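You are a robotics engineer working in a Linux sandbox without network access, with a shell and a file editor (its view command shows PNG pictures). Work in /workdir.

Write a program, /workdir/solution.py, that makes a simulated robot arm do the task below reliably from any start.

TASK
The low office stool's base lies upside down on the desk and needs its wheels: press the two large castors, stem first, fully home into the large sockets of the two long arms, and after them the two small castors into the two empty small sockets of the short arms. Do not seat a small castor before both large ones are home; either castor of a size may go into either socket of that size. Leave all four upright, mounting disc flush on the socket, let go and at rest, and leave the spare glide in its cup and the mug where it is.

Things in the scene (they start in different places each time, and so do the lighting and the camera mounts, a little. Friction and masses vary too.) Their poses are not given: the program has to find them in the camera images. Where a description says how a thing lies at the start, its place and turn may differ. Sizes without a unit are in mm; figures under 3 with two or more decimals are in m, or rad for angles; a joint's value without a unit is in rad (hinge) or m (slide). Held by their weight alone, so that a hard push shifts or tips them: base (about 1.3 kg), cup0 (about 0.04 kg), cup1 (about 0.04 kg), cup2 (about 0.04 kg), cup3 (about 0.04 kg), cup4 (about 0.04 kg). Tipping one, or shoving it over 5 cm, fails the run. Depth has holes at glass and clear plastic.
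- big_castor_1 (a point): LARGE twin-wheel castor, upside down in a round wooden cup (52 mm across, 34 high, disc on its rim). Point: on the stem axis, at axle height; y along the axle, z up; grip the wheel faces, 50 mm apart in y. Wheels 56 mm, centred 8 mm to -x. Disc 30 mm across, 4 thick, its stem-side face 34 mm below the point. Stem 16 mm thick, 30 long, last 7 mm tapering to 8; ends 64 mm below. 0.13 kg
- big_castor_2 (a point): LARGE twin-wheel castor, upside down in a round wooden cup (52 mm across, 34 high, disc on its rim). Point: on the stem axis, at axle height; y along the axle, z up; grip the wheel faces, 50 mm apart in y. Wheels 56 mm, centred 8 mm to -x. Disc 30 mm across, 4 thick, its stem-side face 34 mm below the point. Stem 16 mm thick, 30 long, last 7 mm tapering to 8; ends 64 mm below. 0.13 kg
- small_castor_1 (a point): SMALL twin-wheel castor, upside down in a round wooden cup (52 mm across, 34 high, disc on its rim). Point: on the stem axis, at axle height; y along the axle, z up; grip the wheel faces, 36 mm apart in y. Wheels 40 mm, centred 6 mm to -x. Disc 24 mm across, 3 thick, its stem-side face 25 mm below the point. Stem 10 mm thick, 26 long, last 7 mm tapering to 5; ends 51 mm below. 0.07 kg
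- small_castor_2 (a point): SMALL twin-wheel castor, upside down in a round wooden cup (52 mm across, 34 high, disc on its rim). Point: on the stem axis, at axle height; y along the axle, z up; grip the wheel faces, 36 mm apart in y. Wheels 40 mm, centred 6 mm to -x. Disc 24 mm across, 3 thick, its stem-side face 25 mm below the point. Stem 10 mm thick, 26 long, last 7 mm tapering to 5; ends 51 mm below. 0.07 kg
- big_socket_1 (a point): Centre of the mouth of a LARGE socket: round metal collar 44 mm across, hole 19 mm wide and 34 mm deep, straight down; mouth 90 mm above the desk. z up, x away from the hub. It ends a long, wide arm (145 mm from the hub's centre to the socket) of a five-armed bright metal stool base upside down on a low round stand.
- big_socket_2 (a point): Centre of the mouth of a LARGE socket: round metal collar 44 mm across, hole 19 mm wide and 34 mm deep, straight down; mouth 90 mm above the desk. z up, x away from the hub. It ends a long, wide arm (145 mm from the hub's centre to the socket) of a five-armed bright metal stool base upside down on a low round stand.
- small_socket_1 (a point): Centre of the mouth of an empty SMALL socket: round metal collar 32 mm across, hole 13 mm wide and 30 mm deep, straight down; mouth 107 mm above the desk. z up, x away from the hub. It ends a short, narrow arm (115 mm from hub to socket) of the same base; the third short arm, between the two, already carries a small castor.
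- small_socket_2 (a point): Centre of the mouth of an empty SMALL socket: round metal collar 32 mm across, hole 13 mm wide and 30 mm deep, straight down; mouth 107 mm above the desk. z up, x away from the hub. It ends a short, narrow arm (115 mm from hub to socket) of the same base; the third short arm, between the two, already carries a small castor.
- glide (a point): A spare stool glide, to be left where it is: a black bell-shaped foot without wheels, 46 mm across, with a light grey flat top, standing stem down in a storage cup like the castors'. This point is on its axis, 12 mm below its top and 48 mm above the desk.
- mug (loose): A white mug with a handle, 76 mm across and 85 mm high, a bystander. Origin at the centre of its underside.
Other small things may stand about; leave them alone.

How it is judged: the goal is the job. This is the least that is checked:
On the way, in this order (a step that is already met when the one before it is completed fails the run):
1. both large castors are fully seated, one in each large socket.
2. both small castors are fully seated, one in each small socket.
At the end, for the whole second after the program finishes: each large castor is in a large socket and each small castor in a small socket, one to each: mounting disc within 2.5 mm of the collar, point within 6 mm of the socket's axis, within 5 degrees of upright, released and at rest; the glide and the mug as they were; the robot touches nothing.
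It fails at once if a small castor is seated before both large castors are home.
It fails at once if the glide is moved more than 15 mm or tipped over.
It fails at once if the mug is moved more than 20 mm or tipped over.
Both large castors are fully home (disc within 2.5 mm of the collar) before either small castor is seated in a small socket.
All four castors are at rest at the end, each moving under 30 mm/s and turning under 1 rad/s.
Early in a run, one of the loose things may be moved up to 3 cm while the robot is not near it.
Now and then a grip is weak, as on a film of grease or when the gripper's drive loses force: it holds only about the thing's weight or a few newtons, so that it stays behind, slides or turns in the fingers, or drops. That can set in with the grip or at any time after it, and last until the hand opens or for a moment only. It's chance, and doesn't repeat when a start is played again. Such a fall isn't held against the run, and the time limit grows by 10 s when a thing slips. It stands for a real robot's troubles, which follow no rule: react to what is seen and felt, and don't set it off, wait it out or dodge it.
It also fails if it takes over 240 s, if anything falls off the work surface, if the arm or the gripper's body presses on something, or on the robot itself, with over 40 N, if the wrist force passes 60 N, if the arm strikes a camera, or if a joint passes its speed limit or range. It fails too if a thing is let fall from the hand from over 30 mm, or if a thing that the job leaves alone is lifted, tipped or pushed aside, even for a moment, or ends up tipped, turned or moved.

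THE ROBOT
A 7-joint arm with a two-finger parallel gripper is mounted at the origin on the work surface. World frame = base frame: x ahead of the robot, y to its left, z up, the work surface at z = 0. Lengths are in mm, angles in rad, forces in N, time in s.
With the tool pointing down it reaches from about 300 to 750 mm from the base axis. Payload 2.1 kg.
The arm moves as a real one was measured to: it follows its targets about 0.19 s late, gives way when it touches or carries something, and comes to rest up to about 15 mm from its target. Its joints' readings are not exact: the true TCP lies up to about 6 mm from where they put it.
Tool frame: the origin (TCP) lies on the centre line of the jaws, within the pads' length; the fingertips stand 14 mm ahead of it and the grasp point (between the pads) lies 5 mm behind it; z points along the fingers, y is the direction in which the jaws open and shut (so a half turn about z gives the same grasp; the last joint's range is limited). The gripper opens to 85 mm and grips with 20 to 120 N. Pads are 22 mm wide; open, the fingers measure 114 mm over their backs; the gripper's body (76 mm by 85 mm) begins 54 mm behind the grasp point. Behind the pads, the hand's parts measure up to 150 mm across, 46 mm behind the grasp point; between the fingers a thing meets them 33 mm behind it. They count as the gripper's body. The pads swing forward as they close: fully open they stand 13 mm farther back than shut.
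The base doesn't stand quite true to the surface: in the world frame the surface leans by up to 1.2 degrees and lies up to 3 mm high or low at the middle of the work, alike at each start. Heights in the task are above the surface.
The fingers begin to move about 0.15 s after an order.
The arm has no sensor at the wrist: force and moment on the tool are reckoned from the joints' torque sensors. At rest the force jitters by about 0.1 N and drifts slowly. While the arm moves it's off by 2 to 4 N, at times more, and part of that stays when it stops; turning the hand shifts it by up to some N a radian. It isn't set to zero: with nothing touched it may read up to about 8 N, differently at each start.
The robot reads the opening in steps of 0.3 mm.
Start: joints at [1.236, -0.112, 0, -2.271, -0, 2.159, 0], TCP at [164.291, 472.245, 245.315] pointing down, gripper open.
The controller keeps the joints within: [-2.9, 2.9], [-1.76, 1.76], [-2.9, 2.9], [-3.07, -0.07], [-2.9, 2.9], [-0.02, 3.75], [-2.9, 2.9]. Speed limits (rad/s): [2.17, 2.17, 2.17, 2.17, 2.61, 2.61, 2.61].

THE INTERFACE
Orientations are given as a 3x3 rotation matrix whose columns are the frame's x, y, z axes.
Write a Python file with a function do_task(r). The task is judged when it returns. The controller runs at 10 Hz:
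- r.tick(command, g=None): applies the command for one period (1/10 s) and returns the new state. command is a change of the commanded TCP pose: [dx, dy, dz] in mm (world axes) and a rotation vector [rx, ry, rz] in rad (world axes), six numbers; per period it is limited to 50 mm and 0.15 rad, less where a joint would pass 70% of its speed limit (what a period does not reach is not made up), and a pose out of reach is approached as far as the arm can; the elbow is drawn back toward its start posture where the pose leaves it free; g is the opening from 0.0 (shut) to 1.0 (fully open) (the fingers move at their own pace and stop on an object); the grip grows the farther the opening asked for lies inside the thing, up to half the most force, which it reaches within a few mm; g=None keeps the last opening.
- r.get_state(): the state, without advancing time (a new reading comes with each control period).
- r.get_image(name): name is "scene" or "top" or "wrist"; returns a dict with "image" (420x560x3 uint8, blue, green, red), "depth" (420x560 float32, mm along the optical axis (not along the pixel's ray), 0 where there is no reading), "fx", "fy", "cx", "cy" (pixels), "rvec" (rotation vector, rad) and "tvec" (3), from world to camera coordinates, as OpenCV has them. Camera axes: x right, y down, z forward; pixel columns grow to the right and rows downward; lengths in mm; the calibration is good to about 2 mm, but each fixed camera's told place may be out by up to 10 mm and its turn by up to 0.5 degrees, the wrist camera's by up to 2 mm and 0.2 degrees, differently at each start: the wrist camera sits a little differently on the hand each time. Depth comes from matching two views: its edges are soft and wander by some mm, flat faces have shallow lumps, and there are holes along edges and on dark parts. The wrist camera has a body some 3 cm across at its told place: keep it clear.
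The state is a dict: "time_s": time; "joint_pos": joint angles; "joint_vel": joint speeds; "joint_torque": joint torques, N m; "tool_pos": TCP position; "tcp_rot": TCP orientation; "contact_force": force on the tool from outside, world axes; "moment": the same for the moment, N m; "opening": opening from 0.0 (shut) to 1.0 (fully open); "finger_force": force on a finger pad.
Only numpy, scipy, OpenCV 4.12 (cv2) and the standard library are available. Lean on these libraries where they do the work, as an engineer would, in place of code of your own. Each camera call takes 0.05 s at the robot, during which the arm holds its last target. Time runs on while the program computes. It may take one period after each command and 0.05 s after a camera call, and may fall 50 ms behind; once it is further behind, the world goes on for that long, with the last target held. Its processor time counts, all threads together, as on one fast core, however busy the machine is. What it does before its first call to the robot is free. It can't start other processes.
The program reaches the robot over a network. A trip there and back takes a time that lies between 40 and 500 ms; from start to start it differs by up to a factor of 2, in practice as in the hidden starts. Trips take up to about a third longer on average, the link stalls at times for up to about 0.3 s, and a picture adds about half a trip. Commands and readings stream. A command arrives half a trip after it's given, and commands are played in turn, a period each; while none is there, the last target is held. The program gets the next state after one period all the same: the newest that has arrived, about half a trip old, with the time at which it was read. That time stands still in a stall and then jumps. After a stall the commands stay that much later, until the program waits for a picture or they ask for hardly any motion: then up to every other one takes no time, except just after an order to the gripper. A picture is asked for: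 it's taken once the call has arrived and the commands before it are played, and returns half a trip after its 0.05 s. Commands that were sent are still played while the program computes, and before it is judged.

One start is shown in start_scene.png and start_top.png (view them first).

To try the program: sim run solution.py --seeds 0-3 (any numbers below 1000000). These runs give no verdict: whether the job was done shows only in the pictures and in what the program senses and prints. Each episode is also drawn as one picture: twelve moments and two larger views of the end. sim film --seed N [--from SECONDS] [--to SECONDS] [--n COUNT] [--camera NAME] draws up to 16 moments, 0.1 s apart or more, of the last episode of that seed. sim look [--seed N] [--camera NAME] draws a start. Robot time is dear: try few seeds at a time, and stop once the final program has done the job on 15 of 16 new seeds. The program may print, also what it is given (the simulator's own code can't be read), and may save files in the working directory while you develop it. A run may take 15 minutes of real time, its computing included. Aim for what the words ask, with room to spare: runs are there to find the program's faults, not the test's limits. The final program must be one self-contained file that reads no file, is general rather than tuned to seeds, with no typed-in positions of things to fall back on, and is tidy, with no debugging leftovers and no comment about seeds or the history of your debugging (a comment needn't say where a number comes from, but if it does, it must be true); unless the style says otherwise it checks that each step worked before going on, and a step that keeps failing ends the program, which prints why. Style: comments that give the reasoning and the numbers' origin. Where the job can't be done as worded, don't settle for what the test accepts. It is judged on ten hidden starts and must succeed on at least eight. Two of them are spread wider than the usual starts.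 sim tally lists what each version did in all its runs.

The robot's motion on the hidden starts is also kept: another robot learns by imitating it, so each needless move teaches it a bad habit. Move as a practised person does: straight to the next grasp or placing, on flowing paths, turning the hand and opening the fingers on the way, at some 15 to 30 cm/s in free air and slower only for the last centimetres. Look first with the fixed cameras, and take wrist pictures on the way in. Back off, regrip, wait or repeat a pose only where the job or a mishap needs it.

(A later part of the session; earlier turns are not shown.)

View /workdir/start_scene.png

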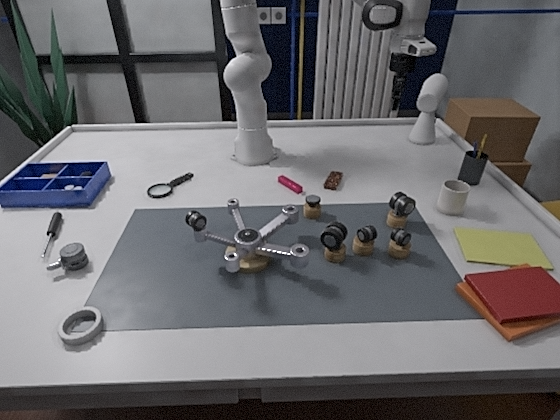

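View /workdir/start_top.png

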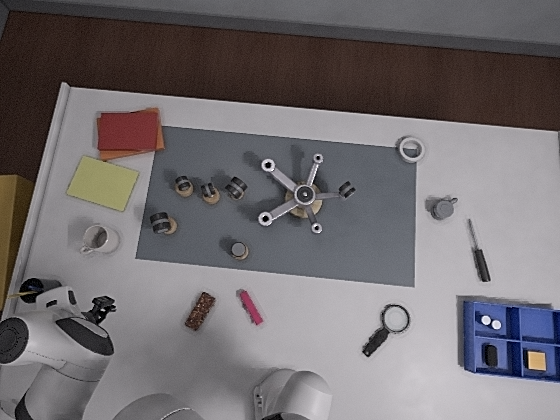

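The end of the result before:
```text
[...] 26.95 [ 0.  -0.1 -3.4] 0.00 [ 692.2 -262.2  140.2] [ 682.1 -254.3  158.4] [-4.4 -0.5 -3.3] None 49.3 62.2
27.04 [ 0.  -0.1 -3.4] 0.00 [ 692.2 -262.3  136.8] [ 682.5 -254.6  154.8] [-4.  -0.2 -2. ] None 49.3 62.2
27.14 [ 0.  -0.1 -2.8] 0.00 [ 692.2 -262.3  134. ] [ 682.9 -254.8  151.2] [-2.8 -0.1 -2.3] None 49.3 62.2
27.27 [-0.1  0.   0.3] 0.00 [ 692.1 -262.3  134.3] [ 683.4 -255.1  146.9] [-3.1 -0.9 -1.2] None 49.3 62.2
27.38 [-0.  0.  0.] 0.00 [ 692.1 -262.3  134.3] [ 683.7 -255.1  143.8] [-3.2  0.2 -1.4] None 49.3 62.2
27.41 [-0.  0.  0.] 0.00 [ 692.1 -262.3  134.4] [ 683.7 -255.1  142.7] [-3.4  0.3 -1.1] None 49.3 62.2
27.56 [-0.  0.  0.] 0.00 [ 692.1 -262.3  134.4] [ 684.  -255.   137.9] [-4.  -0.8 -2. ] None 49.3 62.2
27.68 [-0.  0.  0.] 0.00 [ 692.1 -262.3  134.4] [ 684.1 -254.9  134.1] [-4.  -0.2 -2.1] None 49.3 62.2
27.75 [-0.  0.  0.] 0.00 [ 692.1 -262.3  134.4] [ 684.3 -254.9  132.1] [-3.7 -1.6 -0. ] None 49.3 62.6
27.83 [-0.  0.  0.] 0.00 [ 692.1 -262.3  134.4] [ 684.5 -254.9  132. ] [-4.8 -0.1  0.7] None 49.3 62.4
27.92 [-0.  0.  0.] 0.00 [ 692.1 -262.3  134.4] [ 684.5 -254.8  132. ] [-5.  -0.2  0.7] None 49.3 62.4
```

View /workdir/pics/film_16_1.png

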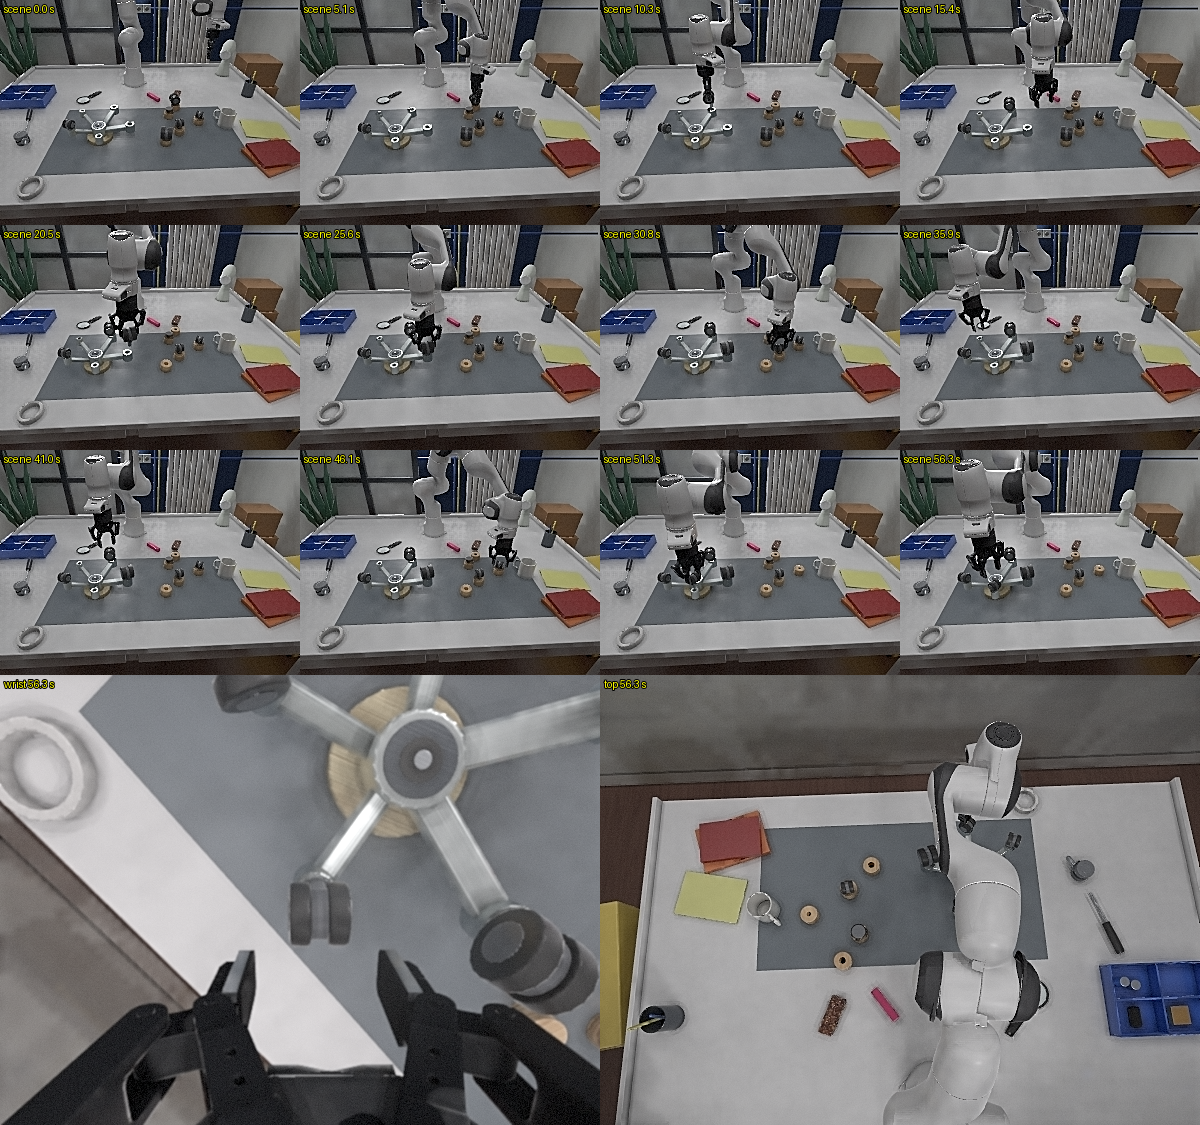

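```bash
cd /workdir; cat p1.py p2.py p3.py > idrun.py; cat >> idrun.py <<'E'
import pickle
def do_task(r):
    global FRICTION,EXTRA_DAMPING
    FRICTION=FRICTION*0;EXTRA_DAMPING=EXTRA_DAMPING*0
    arm=Arm(r);arm.correct[:]=0;log=[];st=arm.step
    def step(*a,**k):
        st(*a,**k);log.append(dict(arm.state,cp=arm.pos,cR=arm.rot,clk=arm.clock))
    arm.step=step;g=np.random.default_rng(1)
    for i in range(14):
        p=np.array([g.uniform(400,680),g.uniform(100,330) if i%2==0 else g.uniform(-300,50),280])
        rot=upright(g.uniform(-.3,2),Z)@HAND_DOWN
        c=arm.pos+40*Z
        arm.follow([(line(arm.pos,c),100),(curve(c,60*Z,40*Z,p),FAST)],rot,turning=1)
        arm.wait(lambda:False,.6)
        q=p+[g.normal()*3,g.normal()*3,-30]
        arm.follow([(curve(p,-10*Z,10*Z,q),90),(line(q,q-60*Z),45)])
        arm.wait(lambda:False,.8)
    pickle.dump(log,open('/workdir/data/idrun.pkl','wb'))
E
sim run idrun.py --seeds 2
cat > id8.py <<'E'
exec(open('p1.py').read()+open('p2.py').read())
import pickle
from scipy.interpolate import interp1d
np.set_printoptions(precision=2,suppress=True,linewidth=200)
log=pickle.load(open('data/idrun.pkl','rb'))
Qm=np.array([l['joint_pos'] for l in log]);ts=np.array([l['time_s'] for l in log]);clk=np.array([l['clk'] for l in log])
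q0=Qm[0]
# null-space law
n=np.array([np.linalg.svd(kinematics(q)[2])[2][-1] for q in Qm]);n*=np.sign(n[:,2:3])
d=np.r_[0,np.cumsum(np.sum((n[1:]+n[:-1])/2*np.diff(Qm,axis=0),1))];F=np.cumsum(n*(q0-Qm),0)
k=25;A=F[k:]-F[:-k];b=d[k:]-d[:-k]
for cols in ([2],[2,4],[0,2,4,6],range(7)):
    x=np.linalg.lstsq(A[:,list(cols)],b,rcond=None)[0];print((x*100),np.std(A[:,list(cols)]@x-b).round(4),b.std())
E
python3 id8.py
```

```text
seed 2: ran (76.98 s)
  peaks (forces smoothed over 0.04 s; joint_speed as a share of its limit): {'wrist_N': 1.66, 'joint_speed': 0.39}
seed 2 drawn, picture: /workdir/pics/film_17_2.png
1 run
[6.28] 0.0245 0.13183120357697364
[5.76 8.71] 0.0214 0.13183120357697364
[-0.03  5.7   9.01 -0.03] 0.0211 0.13183120357697364
[ -0.03 -19.11   6.01  69.37  21.33 -62.32  -0.05] 0.0175 0.13183120357697364
```

```bash
cd /workdir; cat >> id8.py <<'E'
from scipy.spatial.transform import Slerp
C=np.array([l['cp'] for l in log]);RR=Rotation.from_matrix([l['cR'] for l in log])
q=q0.copy();Q=[];JJ=[]
for l in log:
    q,J=track(q,l['cp'],l['cR']);Q.append(q);JJ.append(J)
Q=np.array(Q);JJ=np.array(JJ);print('q3 err',np.std(Q[:-5,2]-Qm[5:,2]))
QD=np.diff(Q,axis=0,prepend=Q[:1])/.1;QA=np.diff(QD,axis=0,prepend=QD[:1])/.1
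JT=JJ.transpose(0,2,1);G=JJ@np.linalg.inv(JOINT_SPRINGS+JT@TCP_SPRINGS@JJ);G[:,:3]*=1000
V=np.diff(C,axis=0,prepend=C[:1])/.1;Ac=np.diff(V,axis=0,prepend=V[:1])/.1
lev=np.array([0,0,-60.])
Gt=G[:,:3]+np.cross(G[:,3:].transpose(0,2,1),lev).transpose(0,2,1)
from scipy.signal import lfilter
def lag(A,T):
    a=np.exp(-.1/T);return lfilter([1-a],[1,-a],A-A[0],axis=0)+A[0]
Pm=np.array([l['tool_pos']+l['tcp_rot']@[0,0,60] for l in log]);Ct=C+RR.as_matrix()@[0,0,60]
Ds=np.arange(.05,.6,.01)
for thr in (.002,.006,.02):
  S=np.zeros_like(Q)
  for i in range(1,len(Q)): S[i]=np.clip(S[i-1]+(Q[i]-Q[i-1])/thr,-1,1)
  for T in (.1,.17):
    A=np.concatenate([Gt*S[:,None],(Gt*QD[:,None])[...,[1,3]],Gt@JT[...,:3]@Ac[...,None]/1000,np.eye(3)[None].repeat(len(G),0)],2)
    fa=interp1d(clk,lag(A,T),axis=0,bounds_error=False,fill_value='extrapolate');fc=interp1d(clk,lag(Ct,T),axis=0,bounds_error=False,fill_value='extrapolate');fv=interp1d(clk,lag(V,.25),axis=0,bounds_error=False,fill_value='extrapolate')
    E=np.stack([fc(ts-D)-Pm for D in Ds],1);k=np.full(len(ts),20);ar=np.arange(len(ts))
    for it in range(8):
        AA=fa(ts-Ds[k]);v=fv(ts-Ds[k]);w=1/(1+(np.linalg.norm(v[:,:2],axis=1)/25)**2);W=w[:,None]*[1,1,.3]
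        M=(AA*W[...,None]).reshape(-1,A.shape[2]);b=(E[ar,k]*W).ravel();x=np.linalg.lstsq(M,b,rcond=None)[0]
        k=ndimage.uniform_filter1d(np.linalg.norm(E-(AA@x)[:,None],axis=2),21,axis=0).argmin(1)
    m=w>.7;r=E[ar,k]-AA@x
    print(thr,T,x,'res',r[m].std(0),'raw',E[ar,k][m].std(0),np.median(Ds[k]))
  if thr==.006:
    for i in range(75,200): print(i,v[i].round(),E[i,k[i]],r[i],S[i-4].round(1),np.sign((log[i]['joint_vel']/.006).round()))
E
python3 id8.py
```

```text
[6.28] 0.0245 0.13183120357697364
[5.76 8.71] 0.0214 0.13183120357697364
[-0.03  5.7   9.01 -0.03] 0.0211 0.13183120357697364
[ -0.03 -19.11   6.01  69.37  21.33 -62.32  -0.05] 0.0175 0.13183120357697364
q3 err 0.013732047300329387
0.002 0.1 [-1.29  1.97 -1.34 -0.92 -0.21 -0.49 -0.4  -4.26  1.28  4.52  1.28 -0.42  2.99] res [1.2  1.46 1.3 ] raw [2.59 1.78 3.05] 0.4000000000000001
0.002 0.17 [-1.03  2.21 -0.97 -0.92 -0.18 -0.54 -0.39 -5.29  0.98  6.21  1.1  -0.44  3.7 ] res [1.21 1.46 1.35] raw [2.46 1.81 2.94] 0.34
0.006 0.1 [ 0.06  2.19  0.32 -0.71  0.55 -0.28  0.18 -4.33  2.75  3.99  0.96 -0.53  4.28] res [1.02 1.39 1.24] raw [2.47 1.79 3.5 ] 0.4000000000000001
0.006 0.17 [ 0.04  2.15  0.33 -0.68  0.62 -0.18  0.29 -4.29  2.33  5.84  0.82 -0.53  4.61] res [1.09 1.42 1.5 ] raw [2.43 1.84 3.34] 0.34
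75 [ -17. -276.   26.] [-11.4    1.74   1.15] [-11.     4.82  -5.07] [-1.  -1.  -1.  -1.  -1.  -0.7 -1. ] [-1. -1. -1. -1. -1.  0. -1.]
76 [ -17. -273.   13.] [-9.85  2.88  1.25] [-8.76  4.76 -5.64] [-1.  -1.  -1.  -1.  -1.   0.1 -1. ] [-1. -1. -1. -1. -1.  0. -1.]
77 [ -16. -254.    0.] [-7.86  4.92  1.11] [-6.11  4.25 -6.57] [-1. -1. -1. -1. -1.  1. -1.] [-1. -1. -1. -1. -1.  0. -1.]
78 [ -15. -231.   -9.] [-5.95  6.76  0.82] [-3.82  4.79 -7.39] [-1. -1. -1. -1. -1.  1. -1.] [-1. -1. -1. -1. -1.  0. -1.]
79 [ -11. -169.  -30.] [-1.51  6.28  0.22] [ 0.02  1.98 -7.5 ] [-1.  -0.4 -1.  -1.  -0.9  1.  -1. ] [-1. -1. -1. -1.  0.  1. -1.]
80 [  -8. -120.  -32.] [0.56 6.31 0.97] [ 0.34  1.33 -6.74] [-1.   0.2  0.1 -1.  -0.6  1.  -1. ] [-1.  0.  0. -1.  0.  1. -1.]
81 [ -6. -91. -25.] [1.7  5.04 2.43] [ 0.4  1.6 -5.7] [-1.   0.2  1.  -1.  -0.5  1.  -1. ] [-1.  0.  0. -1.  0.  1. -1.]
82 [ -3. -51. -14.] [2.72 0.43 3.44] [ 0.54 -0.49 -3.18] [-1.   0.2  1.  -1.  -0.3  1.  -1. ] [-1.  0.  1. -1.  0.  1. -1.]
83 [ -2. -35. -10.] [ 2.67 -2.08  3.03] [ 0.21 -2.2  -2.73] [-1.   0.2  1.  -1.  -0.2  1.  -1. ] [-1.  0.  1.  0.  0.  1.  0.]
84 [ -2. -26.  -7.] [ 2.51 -3.32  2.67] [-0.11 -3.11 -2.63] [-1.   0.3  1.  -1.  -0.1  1.  -1. ] [-1.  0.  1.  0.  0.  0.  0.]
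85 [ -1. -15.  -4.] [ 2.4  -4.09  2.25] [-0.45 -3.62 -2.48] [-1.   0.3  1.  -1.   0.1  1.  -1. ] [-1.  0.  1.  0.  0.  0. -1.]
86 [ -1. -11.  -3.] [ 2.38 -3.92  2.05] [-0.61 -3.43 -2.35] [-1.   0.3  1.  -1.   0.2  1.  -1. ] [-1.  0.  1.  0.  0.  0. -1.]
87 [ -0.  -7. -17.] [ 2.25 -3.65  0.33] [-1.19 -3.24 -0.17] [-1.   1.   1.  -1.   0.5  1.  -1. ] [-1.  0.  1. -1.  0.  1. -1.]
88 [  1.  -4. -37.] [ 2.39 -3.39 -1.63] [-1.25 -3.31 -0.47] [-1.   1.   1.  -1.   0.9  1.  -1. ] [-1.  0.  1. -1.  0.  1. -1.]
89 [  2.  -3. -46.] [ 2.75 -3.33 -1.7 ] [-1.05 -3.38 -0.55] [-1.  1.  1. -1.  1.  1. -1.] [-1.  1.  1. -1.  0.  1. -1.]
90 [  2.  -1. -58.] [ 4.08 -3.14 -1.22] [-0.27 -3.29 -1.58] [-1.  1.  1. -1.  1.  1. -1.] [-1.  1.  1. -1.  0.  1. -1.]
91 [  2.  -0. -55.] [ 4.89 -2.92  0.88] [-0.08 -3.06 -0.68] [-1.  1.  1. -1.  1.  1. -1.] [-1.  1.  1. -1.  0.  1. -1.]
92 [  1.  -0. -51.] [ 5.06 -2.66  1.74] [-0.04 -2.86  0.71] [-1.  1.  1. -1.  1.  1. -1.] [-1.  1.  1. -1.  0.  1. -1.]
93 [  1.  -0. -49.] [ 4.96 -2.35  1.58] [-0.17 -2.59  1.02] [-1.  1.  1. -1.  1.  1. -1.] [-1.  1.  1. -1.  0.  1. -1.]
94 [  0.  -0. -47.] [ 4.85 -1.98  0.85] [-0.31 -2.26  0.57] [-1.  1.  1. -1.  1.  1. -1.] [-1.  1.  1. -1.  0.  1. -1.]
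95 [  0.  -0. -47.] [ 4.82 -1.71  0.28] [-0.35 -2.    0.13] [-1.  1.  1. -1.  1.  1. -1.] [-1.  1.  1. -1.  0.  1. -1.]
96 [  0.  -0. -46.] [ 4.87 -1.49 -0.  ] [-0.29 -1.79 -0.07] [-1.  1.  1. -1.  1.  1. -1.] [-1.  1.  1. -1.  0.  1. -1.]
97 [  0.  -0. -46.] [ 4.9  -1.39 -0.09] [-0.26 -1.7  -0.13] [-1.  1.  1. -1.  1.  1. -1.] [-1.  1.  1. -1.  0.  1. -1.]
98 [  0.  -0. -45.] [ 4.96 -1.13 -0.18] [-0.19 -1.45 -0.16] [-1.  1.  1. -1.  1.  1. -1.] [-1.  1.  1. -1.  0.  1. -1.]
99 [  0.  -0. -45.] [ 4.97 -0.85 -0.18] [-0.16 -1.17 -0.09] [-1.  1.  1. -1.  1.  1. -1.] [-1.  1.  1. -1.  0.  1. -1.]
100 [  0.  -0. -45.] [ 4.99 -0.69 -0.18] [-0.14 -1.01 -0.06] [-1.  1.  1. -1.  1.  1. -1.] [-1.  1.  1. -1.  0.  1. -1.]
101 [  0.  -0. -45.] [ 4.97 -0.52 -0.2 ] [-0.15 -0.85 -0.05] [-1.  1.  1. -1.  1.  1. -1.] [-1.  1.  1. -1.  0.  1. -1.]
102 [  0.  -0. -45.] [ 4.96 -0.26 -0.27] [-0.13 -0.59 -0.08] [-1.  1.  1. -1.  1.  1. -1.] [-1.  1.  1. -1.  0.  1.  0.]
103 [  0.  -0. -45.] [ 4.98 -0.13 -0.29] [-0.11 -0.45 -0.08] [-1.  1.  1. -1.  1.  1. -1.] [-1.  1.  1. -1.  0.  1.  0.]
104 [  0.  -0. -43.] [ 4.99  0.01 -0.15] [-0.22 -0.32 -0.17] [-1.  1.  1. -1.  1.  1. -1.] [-1.  1.  1. -1.  0.  1.  0.]
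105 [  0.  -0. -30.] [5.14 0.17 0.69] [-0.7  -0.14 -0.33] [-1.  1.  1. -1.  1.  1. -1.] [-1.  1.  1. -1.  0.  1.  0.]
106 [  0.  -0. -20.] [5.16 0.22 0.81] [-0.74 -0.08  0.44] [-1.  1.  1. -1.  1.  1. -1.] [-1.  1.  1.  0.  0.  1.  0.]
107 [  0.  -0. -13.] [5.03 0.24 0.22] [-0.82 -0.05  0.49] [-1.  1.  1. -1.  1.  1. -1.] [-1.  0.  1.  0.  0.  1.  0.]
108 [ 0. -0. -9.] [ 4.93  0.25 -0.3 ] [-0.9  -0.03  0.32] [-1.   1.   1.  -1.   0.9  1.  -1. ] [-1.  0.  1.  0.  0.  0.  0.]
109 [ 0. -0. -6.] [ 4.91  0.28 -0.53] [-0.9   0.01  0.28] [-1.   1.   1.  -1.   0.9  1.  -0.9] [-1.  0.  1.  0.  0.  0.  0.]
110 [ 0. -0. -4.] [ 4.91  0.24 -0.68] [-0.9  -0.03  0.24] [-1.   1.   1.  -1.   0.9  1.  -0.9] [-1.  0.  1.  0.  0.  0.  0.]
111 [ 0. -0. -2.] [ 4.9   0.24 -0.76] [-0.9  -0.02  0.21] [-1.   1.   1.  -1.   0.9  1.  -0.9] [-1.  0.  1.  0.  0.  0.  0.]
112 [ 0. -0.  0.] [ 4.91  0.21 -0.73] [-0.73 -0.05 -0.36] [-1.   1.   1.  -1.   0.9  1.  -0.9] [-1.  0.  1.  0.  0.  0.  0.]
113 [ 0. -0. 17.] [4.9  0.21 1.34] [ 0.53 -0.12 -3.08] [-1.  -0.3  1.  -0.1  0.7 -1.  -0.8] [-1.  0.  1.  0.  0.  0.  0.]
114 [ 0. -0. 44.] [4.11 0.2  6.97] [ 2.44 -0.15 -1.27] [-1.  -1.   1.   1.   0.5 -1.  -0.6] [-1. -1.  1.  1.  0.  0.  0.]
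115 [ 0. -0. 60.] [1.55 0.15 9.82] [ 1.46 -0.14  1.33] [-1.  -1.   1.   1.   0.3 -1.  -0.5] [-1. -1.  1.  1.  0.  0.  0.]
116 [ 0. -0. 72.] [-1.47  0.04 10.88] [-0.38 -0.15  2.46] [-1.  -1.   1.   1.   0.1 -1.  -0.4] [-1. -1.  1.  1.  0. -1.  0.]
117 [ 0.  0. 72.] [-2.77 -0.1   9.13] [-0.54 -0.21  1.75] [-1.  -1.   1.   1.   0.  -1.  -0.3] [-1. -1.  1.  1.  0. -1.  0.]
118 [ 4. 10. 79.] [-2.7   0.9   7.66] [-0.93 -0.85 -1.65] [-1. -1.  1.  1. -0. -1.  1.] [-1. -1.  1.  1.  0. -1.  0.]
119 [13. 34. 90.] [-1.65  3.07  7.57] [-0.84 -1.24 -3.12] [-0.1 -1.   1.   1.   0.  -1.   1. ] [ 0. -1.  1.  1.  0. -1.  1.]
120 [30. 77. 98.] [-0.02  7.03  7.14] [-1.71  0.53 -0.79] [ 1.   0.1  1.   1.   0.3 -1.   1. ] [ 0. -1.  1.  1.  0. -1.  1.]
121 [ 39. 100.  99.] [0.73 9.08 6.57] [-2.23  2.04  0.35] [ 1.   1.   1.   1.   0.5 -1.   1. ] [ 0.  0.  1.  1.  0. -1.  1.]
122 [ 63. 161.  95.] [ 2.8  10.38  2.38] [-1.71  3.98 -0.6 ] [ 1.   1.   1.   1.   0.5 -1.   1. ] [ 1.  1.  1.  1.  1. -1.  1.]
123 [ 74. 190.  85.] [ 4.3   8.29 -1.46] [ 0.04  3.87 -3.63] [ 1.   1.   1.   1.   0.3 -1.   1. ] [ 1.  1.  1.  1.  0. -1.  1.]
124 [ 81. 208.  75.] [ 5.27  5.65 -3.55] [ 1.21  2.42 -5.75] [ 1.   1.   1.   1.  -0.1 -1.   1. ] [ 1.  1.  1.  1.  0. -1.  1.]
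125 [ 88. 224.  60.] [ 6.19  2.59 -4.13] [ 2.3   0.67 -6.68] [ 1.   1.   1.   1.  -0.9 -1.   1. ] [ 1.  1.  1.  1.  0. -1.  1.]
126 [ 92. 235.  43.] [ 6.83  0.55 -3.45] [ 3.19 -0.37 -6.39] [ 1.  1.  1.  1. -1. -1.  1.] [ 1.  1.  1.  1.  0. -1.  1.]
127 [ 92. 235.  32.] [ 6.88 -0.69 -3.02] [ 3.6  -0.45 -5.85] [ 1.  1.  1.  1. -1. -1.  1.] [ 1.  1.  1.  1.  0. -1.  1.]
128 [ 88. 225.  18.] [ 6.58 -2.79 -2.57] [ 3.8  -0.85 -4.96] [ 1.  1.  1.  1. -1. -1.  1.] [ 1.  1.  1.  1.  0. -1.  1.]
129 [ 73. 185. -10.] [ 5.68 -6.75 -0.94] [ 3.84 -1.98 -1.8 ] [ 1.  1.  1.  1. -1. -1.  1.] [ 1.  1.  1.  1. -1. -1.  1.]
130 [ 63. 160. -20.] [ 4.68 -8.66 -0.33] [ 3.33 -2.9  -0.53] [ 1.   1.   0.7  1.  -1.   0.5  1. ] [ 1.  1.  0.  1. -1. -1.  1.]
131 [ 37.  95. -29.] [ 3.35 -9.45  3.96] [ 1.66 -3.53  2.88] [ 1.   1.   0.1  0.3 -0.9  1.   1. ] [ 1.  1.  0.  1. -1.  0.  1.]
132 [ 25.  64. -19.] [ 3.16 -7.76  6.92] [ 0.46 -4.24  4.98] [ 1.   1.  -0.4  0.3 -0.7  1.   0.9] [0. 1. 0. 1. 0. 0. 1.]
133 [ 21.  55. -17.] [ 2.96 -6.96  7.43] [ 0.08 -4.1   6.01] [ 1.   1.  -1.   0.3 -0.5  1.   0.8] [ 0.  1. -1.  1.  0.  0.  1.]
134 [12. 29. -9.] [ 2.25 -4.4   5.96] [-1.04 -3.27  5.79] [ 1.   1.  -1.   0.3 -0.4  1.   0.7] [ 0.  0. -1.  1.  0.  0.  0.]
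135 [ 9. 24. -7.] [ 1.8  -3.92  5.1 ] [-1.53 -3.11  5.12] [ 1.   1.  -1.   0.3 -0.2  1.   0.6] [ 0.  0. -1.  1.  0.  0.  0.]
136 [ 5. 13. -4.] [ 1.15 -2.85  3.91] [-2.22 -2.62  4.22] [ 1.   0.9 -1.   0.3 -0.   1.   0.5] [ 1.  0. -1.  1.  0.  0.  0.]
137 [ 4. 10. -3.] [ 1.04 -2.42  3.78] [-2.3  -2.38  4.14] [ 1.   0.9 -1.   0.3  0.1  1.   0.4] [ 1.  0. -1.  0.  0.  0.  0.]
138 [  2.   6. -16.] [ 1.01 -2.07  1.88] [-2.6  -2.29  4.34] [ 1.   1.  -1.  -1.   0.2  1.   0.3] [ 1.  0. -1.  0.  0.  0.  0.]
139 [  1.   2. -42.] [ 1.18 -1.99 -2.15] [-2.46 -2.15  1.33] [ 1.   1.  -1.  -1.   0.3  1.   0.2] [ 1.  1. -1. -1.  0.  0.  0.]
140 [  0.  -0. -54.] [ 2.11 -1.65 -3.11] [-1.74 -1.99 -0.79] [ 1.   1.  -1.  -1.   0.4  1.  -0. ] [ 1.  1. -1. -1.  0.  0.  0.]
141 [ -0.  -1. -59.] [ 4.44 -0.48 -1.99] [ 0.02 -1.34 -2.18] [ 1.   1.  -1.  -1.   0.4  1.  -0.1] [ 1.  1. -1. -1.  0.  1.  0.]
142 [ -0.  -1. -53.] [ 4.94 -0.01  0.49] [ 0.07 -1.18 -0.98] [ 1.   1.  -1.  -1.   0.5  1.  -0.2] [ 1.  1. -1. -1.  0.  1.  0.]
143 [ -0.  -1. -51.] [4.97 0.14 1.91] [ 0.12 -1.01  1.  ] [ 1.   1.  -1.  -1.   0.6  1.  -0.2] [ 1.  1. -1. -1.  0.  1.  0.]
144 [ -0.  -0. -49.] [4.84 0.15 1.87] [ 0.02 -1.    1.44] [ 1.   1.  -1.  -1.   0.7  1.  -0.3] [ 1.  1. -1. -1.  0.  1.  0.]
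145 [ -0.  -0. -47.] [4.79 0.11 1.07] [-0.03 -1.07  0.79] [ 1.   1.  -1.  -1.   0.8  1.  -0.3] [ 1.  1. -1. -1.  0.  1.  0.]
146 [ -0.  -0. -47.] [4.82 0.15 0.44] [ 0.01 -1.06  0.24] [ 1.   1.  -1.  -1.   0.8  1.  -0.3] [ 1.  1. -1. -1.  0.  1.  0.]
147 [ -0.  -0. -46.] [ 4.86  0.25 -0.13] [ 0.08 -1.01 -0.25] [ 1.   1.  -1.  -1.   0.9  1.  -0.4] [ 1.  1. -1. -1.  0.  1.  0.]
148 [ -0.  -0. -45.] [ 4.9   0.31 -0.22] [ 0.14 -0.98 -0.3 ] [ 1.   1.  -1.  -1.   1.   1.  -0.4] [ 1.  1. -1. -1.  0.  1.  0.]
149 [ -0.  -0. -45.] [ 4.89  0.38 -0.21] [ 0.14 -0.93 -0.26] [ 1.   1.  -1.  -1.   1.   1.  -0.5] [ 1.  1. -1. -1.  0.  1.  0.]
150 [ -0.  -0. -45.] [ 4.87  0.48 -0.12] [ 0.13 -0.84 -0.14] [ 1.   1.  -1.  -1.   1.   1.  -0.5] [ 1.  1. -1. -1.  0.  1.  0.]
151 [ -0.  -0. -45.] [ 4.83  0.57 -0.09] [ 0.1  -0.75 -0.08] [ 1.   1.  -1.  -1.   1.   1.  -0.5] [ 1.  1. -1. -1.  0.  1.  0.]
152 [ -0.  -0. -45.] [ 4.82  0.6  -0.1 ] [ 0.09 -0.72 -0.07] [ 1.   1.  -1.  -1.   1.   1.  -0.6] [ 1.  1. -1. -1.  0.  1.  0.]
153 [ -0.  -0. -45.] [ 4.81  0.66 -0.12] [ 0.08 -0.65 -0.07] [ 1.   1.  -1.  -1.   1.   1.  -0.6] [ 1.  1. -1. -1.  0.  1.  0.]
154 [ -0.  -0. -45.] [ 4.79  0.71 -0.16] [ 0.06 -0.58 -0.1 ] [ 1.   1.  -1.  -1.   1.   1.  -0.6] [ 1.  1. -1. -1.  0.  1.  0.]
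155 [ -0.  -0. -41.] [4.8  0.81 0.08] [-0.1  -0.51 -0.32] [ 1.   1.  -1.  -1.   1.   1.  -0.7] [ 1.  1. -1. -1.  0.  1.  0.]
156 [ -0.  -0. -32.] [4.87 0.85 0.93] [-0.37 -0.58 -0.35] [ 1.   1.  -1.  -1.   1.   1.  -0.7] [ 1.  1. -1. -1.  0.  1.  0.]
157 [ -0.  -0. -20.] [4.88 0.96 1.23] [-0.5  -0.5   0.39] [ 1.   1.  -1.  -1.   1.   1.  -0.8] [ 1.  1. -1.  0.  0.  1.  0.]
158 [ -0.  -0. -14.] [4.76 1.04 0.67] [-0.61 -0.39  0.42] [ 1.   1.  -1.  -1.   1.   1.  -0.8] [ 1.  0. -1.  0.  0.  1.  0.]
159 [ -0.  -0. -10.] [4.61 1.04 0.21] [-0.75 -0.37  0.31] [ 1.   1.  -1.  -1.   1.   1.  -0.9] [ 1.  0. -1.  0.  0.  1.  0.]
160 [-0. -0. -6.] [ 4.55  1.11 -0.07] [-0.81 -0.28  0.26] [ 1.   1.  -1.  -1.   1.   1.  -0.9] [ 1.  0. -1.  0.  0.  0.  0.]
161 [-0. -0. -4.] [ 4.53  1.17 -0.2 ] [-0.82 -0.2   0.24] [ 1.  1. -1. -1.  1.  1. -1.] [ 1.  0. -1.  0.  0.  0.  0.]
162 [-0. -0. -3.] [ 4.5   1.23 -0.24] [-0.85 -0.13  0.24] [ 1.  1. -1. -1.  1.  1. -1.] [ 1.  0. -1.  0.  0.  0.  0.]
163 [-0. -0. -2.] [ 4.48  1.3  -0.3 ] [-0.87 -0.04  0.22] [ 1.  1. -1. -1.  1.  1. -1.] [ 1.  0. -1.  0.  0.  0.  0.]
164 [-0. -0. 14.] [4.44 1.41 1.56] [-0.05  0.4  -2.09] [ 1.   0.  -1.  -0.1  1.  -0.8 -1. ] [ 1.  0. -1.  0.  0.  0.  0.]
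165 [-0. -0. 33.] [3.89 1.27 4.94] [ 1.25  0.95 -1.92] [ 1. -1. -1.  1.  1. -1. -1.] [ 1. -1. -1.  1.  0.  0.  0.]
166 [-0. -0. 54.] [1.23 0.34 7.87] [ 0.76  0.82 -0.74] [ 1. -1. -1.  1.  1. -1. -1.] [ 1. -1. -1.  1.  0.  0.  0.]
167 [-0. -0. 65.] [-1.47 -0.53  8.45] [-0.86  0.35 -0.25] [ 1. -1. -1.  1.  1. -1. -1.] [ 1. -1. -1.  1.  0. -1.  0.]
168 [-0. -0. 72.] [-3.17 -1.04  7.42] [-1.58  0.2  -0.82] [ 1. -1. -1.  1.  1. -1. -1.] [ 1. -1. -1.  1.  0. -1.  0.]
169 [-0. -0. 72.] [-3.62 -1.08  6.29] [-1.54  0.36 -1.31] [ 0.4 -1.  -1.   1.   1.  -1.  -1. ] [ 1. -1. -1.  1.  0. -1.  0.]
170 [ -7. -39.  79.] [-4.48 -3.5   4.35] [-2.75  2.23 -3.69] [-1. -1. -1. -1.  1. -1. -1.] [ 0. -1. -1.  0.  0. -1. -1.]
171 [-14. -80.  81.] [-6.1  -5.09  3.88] [-5.    2.1  -3.21] [-1. -1. -1. -1.  1. -1. -1.] [-1. -1. -1. -1.  0. -1. -1.]
172 [ -22. -127.   80.] [-9.51 -7.98  3.32] [-8.69 -0.4  -2.71] [-1. -1. -1. -1.  1. -1. -1.] [-1. -1. -1. -1.  0. -1. -1.]
173 [ -28. -161.   77.] [-11.98 -12.25   4.42] [-11.3   -5.49  -0.95] [-1. -1. -1. -1.  1. -1. -1.] [-1. -1. -1. -1.  0. -1. -1.]
174 [ -34. -191.   73.] [-14.1  -12.7    4.99] [-13.52  -7.54   0.08] [-1. -1. -1. -1.  1. -1. -1.] [-1. -1. -1. -1.  0. -1. -1.]
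175 [ -39. -221.   63.] [-16.12  -8.69   4.91] [-15.66  -5.79  -0.08] [-1. -1. -1. -1.  1. -1. -1.] [-1. -1. -1. -1.  0. -1. -1.]
176 [ -42. -240.   54.] [-16.43  -3.36   4.06] [-16.    -1.68  -1.51] [-1. -1. -1. -1.  1. -1. -1.] [-1. -1. -1. -1.  1. -1. -1.]
177 [ -44. -250.   48.] [-15.63  -0.61   3.37] [-15.18   0.54  -2.78] [-1. -1. -1. -1.  1. -1. -1.] [-1. -1. -1. -1.  1. -1. -1.]
178 [ -45. -255.   43.] [-14.74   0.41   3.03] [-14.26   1.33  -3.59] [-1.  -1.  -1.  -1.   0.9 -1.  -1. ] [-1. -1. -1. -1.  0. -1. -1.]
179 [ -46. -261.   36.] [-13.25   1.01   2.92] [-12.7    1.73  -4.43] [-1.  -1.  -1.  -1.   0.7 -1.  -1. ] [-1. -1. -1. -1.  0. -1. -1.]
180 [ -46. -264.   31.] [-12.17   1.04   3.  ] [-11.53   1.7   -4.93] [-1.  -1.  -1.  -1.   0.6 -1.  -1. ] [-1. -1. -1. -1.  0. -1. -1.]
181 [ -47. -267.   26.] [-11.03   1.13   3.2 ] [-10.28   1.72  -5.41] [-1.  -1.  -1.  -1.   0.6 -1.  -1. ] [-1. -1. -1. -1.  0. -1. -1.]
182 [ -47. -269.   21.] [-10.04   1.35   3.3 ] [-9.1   1.82 -5.87] [-1.  -1.  -1.  -0.9  0.6 -1.  -1. ] [-1. -1. -1. -1.  0. -1. -1.]
183 [ -47. -270.   16.] [-9.08  1.65  3.28] [-8.24  1.98 -5.23] [-1.  -0.5 -1.  -0.   0.8 -1.  -1. ] [-1. -1. -1. -1.  0. -1. -1.]
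184 [ -48. -271.   11.] [-7.98  1.96  3.25] [-8.52  2.52 -1.71] [-1.   0.8 -1.   1.   1.  -1.  -1. ] [-1. -1. -1.  0.  1.  0. -1.]
185 [ -48. -271.    5.] [-6.33  1.72  3.19] [-8.02  2.58  0.81] [-1.  1. -1.  1.  1. -1. -1.] [-1.  0. -1.  0.  1.  0. -1.]
186 [ -47. -265.   -2.] [-3.28  1.57  2.35] [-5.86  1.6   1.63] [-1.   1.  -1.   1.   1.  -0.8 -1. ] [-1.  0. -1.  0.  1.  0. -1.]
187 [ -43. -244.  -11.] [1.39 2.17 0.96] [-1.9   0.01  1.19] [-1.   1.  -1.   1.   1.  -0.2 -1. ] [-1.  1. -1.  0.  1.  0. -1.]
188 [ -38. -217.  -18.] [ 5.17  3.25 -0.05] [ 1.73 -0.28  0.61] [-1.   1.  -1.   1.   1.   0.9 -1. ] [-1.  1. -1.  1.  1.  0. -1.]
189 [ -30. -169.  -29.] [ 8.94  4.11 -0.99] [ 5.32 -0.95  0.25] [-1.   1.  -0.4  0.9  1.   1.  -1. ] [-1.  1. -1.  1.  1.  0. -1.]
190 [ -23. -133.  -31.] [10.65  4.69 -0.68] [ 6.43 -0.85  0.1 ] [-1.   1.   0.9  0.1  1.   1.  -1. ] [-1.  1.  0.  1.  1.  0. -1.]
191 [ -23. -129.  -31.] [10.81  4.67 -0.61] [ 6.5  -0.92  0.1 ] [-1.   1.   1.   0.1  0.8  1.  -0.9] [-1.  1.  0.  1.  1.  0. -1.]
192 [-10. -57. -16.] [12.1   1.56  3.34] [ 7.59 -0.12  2.79] [-1.   0.9  1.   0.1  0.7  1.  -0.8] [-1.  1.  1.  1.  0.  0. -1.]
193 [ -6. -35. -10.] [10.67 -1.78  3.52] [ 6.57 -1.91  3.47] [-1.   0.9  1.   0.1  0.5  1.  -0.6] [-1.  1.  1.  1.  0.  0.  0.]
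194 [ -5. -27.  -8.] [ 9.89 -3.15  3.09] [ 5.95 -2.81  3.13] [-1.   0.9  1.   0.1  0.3  1.  -0.5] [-1.  0.  1.  1.  0.  0.  0.]
195 [ -3. -18.  -5.] [ 8.99 -4.29  2.38] [ 5.3  -3.42  2.45] [-1.   0.8  1.   0.1  0.2  1.  -0.4] [-1.  0.  1.  1.  0.  0.  0.]
196 [ -2. -13.  -4.] [ 8.76 -4.45  2.1 ] [ 5.23 -3.34  2.14] [-1.   0.8  1.   0.1  0.1  1.  -0.3] [-1.  0.  1.  1.  0.  0.  0.]
197 [ -2.  -8. -12.] [ 8.69 -4.49  0.75] [ 5.18 -3.04  2.16] [-1.   1.   1.  -1.   0.   1.  -0.4] [-1.  0.  1.  0.  0.  0.  0.]
198 [ -3.  -6. -31.] [ 8.17 -4.4  -2.32] [ 4.78 -2.66  0.63] [-1.   1.   1.  -1.   0.1  1.  -0.6] [-1.  1.  1.  0.  0.  1.  0.]
199 [ -5.  -5. -50.] [ 6.5  -3.65 -4.47] [ 3.03 -1.73 -1.9 ] [-1.   1.   1.  -1.   0.2  1.  -0.9] [-1.  1.  1. -1.  0.  1.  0.]
0.02 0.1 [-0.06  1.15 -0.39  0.31  1.63  1.34  0.81 -4.37  3.12  3.75  0.49 -0.75  5.05] res [0.68 0.77 0.93] raw [2.48 1.8  3.46] 0.4000000000000001
0.02 0.17 [-0.14  1.16 -0.45  0.38  1.64  1.49  0.8  -4.31  3.42  5.74  0.3  -0.78  5.52] res [0.72 0.75 1.25] raw [2.41 1.83 3.41] 0.34
```

```bash
cd /workdir; cat >> id8.py <<'E'
print('----')
S=np.zeros_like(Q)
for i in range(1,len(Q)): S[i]=np.clip(S[i-1]+(Q[i]-Q[i-1])/.004,-1,1)
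ff=(Gt@(S*[0,.6,0,.55,0,.7,0]+QD*[0,3,0,2.5,0,0,0])[...,None])[...,0]
idx=[i for i in range(5,len(V)-30) if abs(V[i-3,2]+45)<2 and abs(V[i-8,2]+45)<2 and V[i,2]>-1 and V[i-1,2]<-1]
for i in idx:
    r_=unit(C[i]*[1,1,0]);B=np.array([r_,np.cross(Z,r_),Z]);e=lambda j:B@E[j,k[j]]
    print(i,int(norm(C[i,:2])),'pause',e(i-16)[:2],'-10',e(i-8)[:2],'end',e(i)[:2],'rest',e(i+7),'ff',B@ff[i-3],'| up',e(i+15)[:2],(B@ff[i+11])[:2], 'q3 %.2f'%Qm[i,2])
E
python3 id8.py | sed -n '/----/,$p'
```

```text
----
48 627 pause [1.69 2.04] -10 [ 4.8  -0.56] end [ 4.84 -1.09] rest [ 4.74 -1.92  0.24] ff [ 1.63 -0.09 -3.77] | up [-2.41 -1.86] [-1.56  0.06] q3 -0.13
101 519 pause [ 2.47 -4.05] -10 [ 5.   -2.26] end [ 4.98 -0.43] rest [ 4.93  0.34 -0.3 ] ff [ 1.68 -0.03 -4.31] | up [-1.47  0.01] [-1.76  0.01] q3 -0.13
152 649 pause [ 0.08 -3.09] -10 [ 4.6  -1.51] end [ 4.74 -1.09] rest [ 4.69 -0.6   0.25] ff [ 1.64  0.04 -3.68] | up [-1.57  0.01] [-1.53 -0.02] q3 0.06
211 582 pause [9.93 0.14] -10 [6.14 0.3 ] end [ 6.11 -0.  ] rest [ 6.04 -0.26  0.2 ] ff [ 1.63 -0.07 -3.99] | up [-0.13 -1.34] [-1.64  0.04] q3 -0.13
268 632 pause [ 2.15 -2.51] -10 [4.63 0.02] end [ 4.79 -0.49] rest [4.74 0.36 0.39] ff [ 1.63  0.08 -3.76] | up [-0.63  1.6 ] [-1.56 -0.05] q3 0.11
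319 613 pause [5.35 2.46] -10 [5.25 1.01] end [5.34 0.68] rest [5.39 0.24 0.59] ff [ 1.63 -0.05 -3.84] | up [ 1.24 -0.63] [-1.59  0.03] q3 -0.08
375 502 pause [3.56 0.95] -10 [ 4.33 -1.29] end [ 4.6  -2.93] rest [ 4.64 -2.89  0.13] ff [ 1.7   0.01 -4.41] | up [ 0.92 -2.97] [-1.79  0.  ] q3 0.13
429 427 pause [ 5.58 -1.71] -10 [5.55 0.06] end [5.34 0.  ] rest [5.5  0.07 0.01] ff [ 1.81  0.09 -4.8 ] | up [2.95 0.13] [-1.96 -0.08] q3 -0.14
485 678 pause [-0.4  -1.73] -10 [4.57 2.2 ] end [4.71 2.59] rest [4.91 2.46 1.05] ff [ 1.66  0.08 -3.55] | up [0.51 2.23] [-1.49 -0.05] q3 0.10
537 545 pause [1.41 2.41] -10 [4.96 1.06] end [4.98 1.85] rest [5.07 1.86 0.37] ff [ 1.65 -0.02 -4.17] | up [1.3  1.63] [-1.7   0.01] q3 -0.08
593 636 pause [ 4.07 -4.34] -10 [ 5.37 -3.77] end [ 5.38 -2.5 ] rest [ 5.45 -1.94  0.87] ff [ 1.63  0.05 -3.74] | up [ 1.27 -1.12] [-1.55 -0.03] q3 0.08
640 635 pause [4.26 3.81] -10 [6.07 1.42] end [6.11 0.42] rest [6.19 0.22 0.34] ff [ 1.63 -0.01 -3.74] | up [-2.11 -0.07] [-1.55  0.01] q3 -0.03
694 470 pause [2.14 2.05] -10 [ 4.73 -0.48] end [ 4.41 -2.19] rest [ 4.38 -2.25 -0.55] ff [ 1.74 -0.02 -4.58] | up [-2.55 -2.45] [-1.86  0.03] q3 0.12
```

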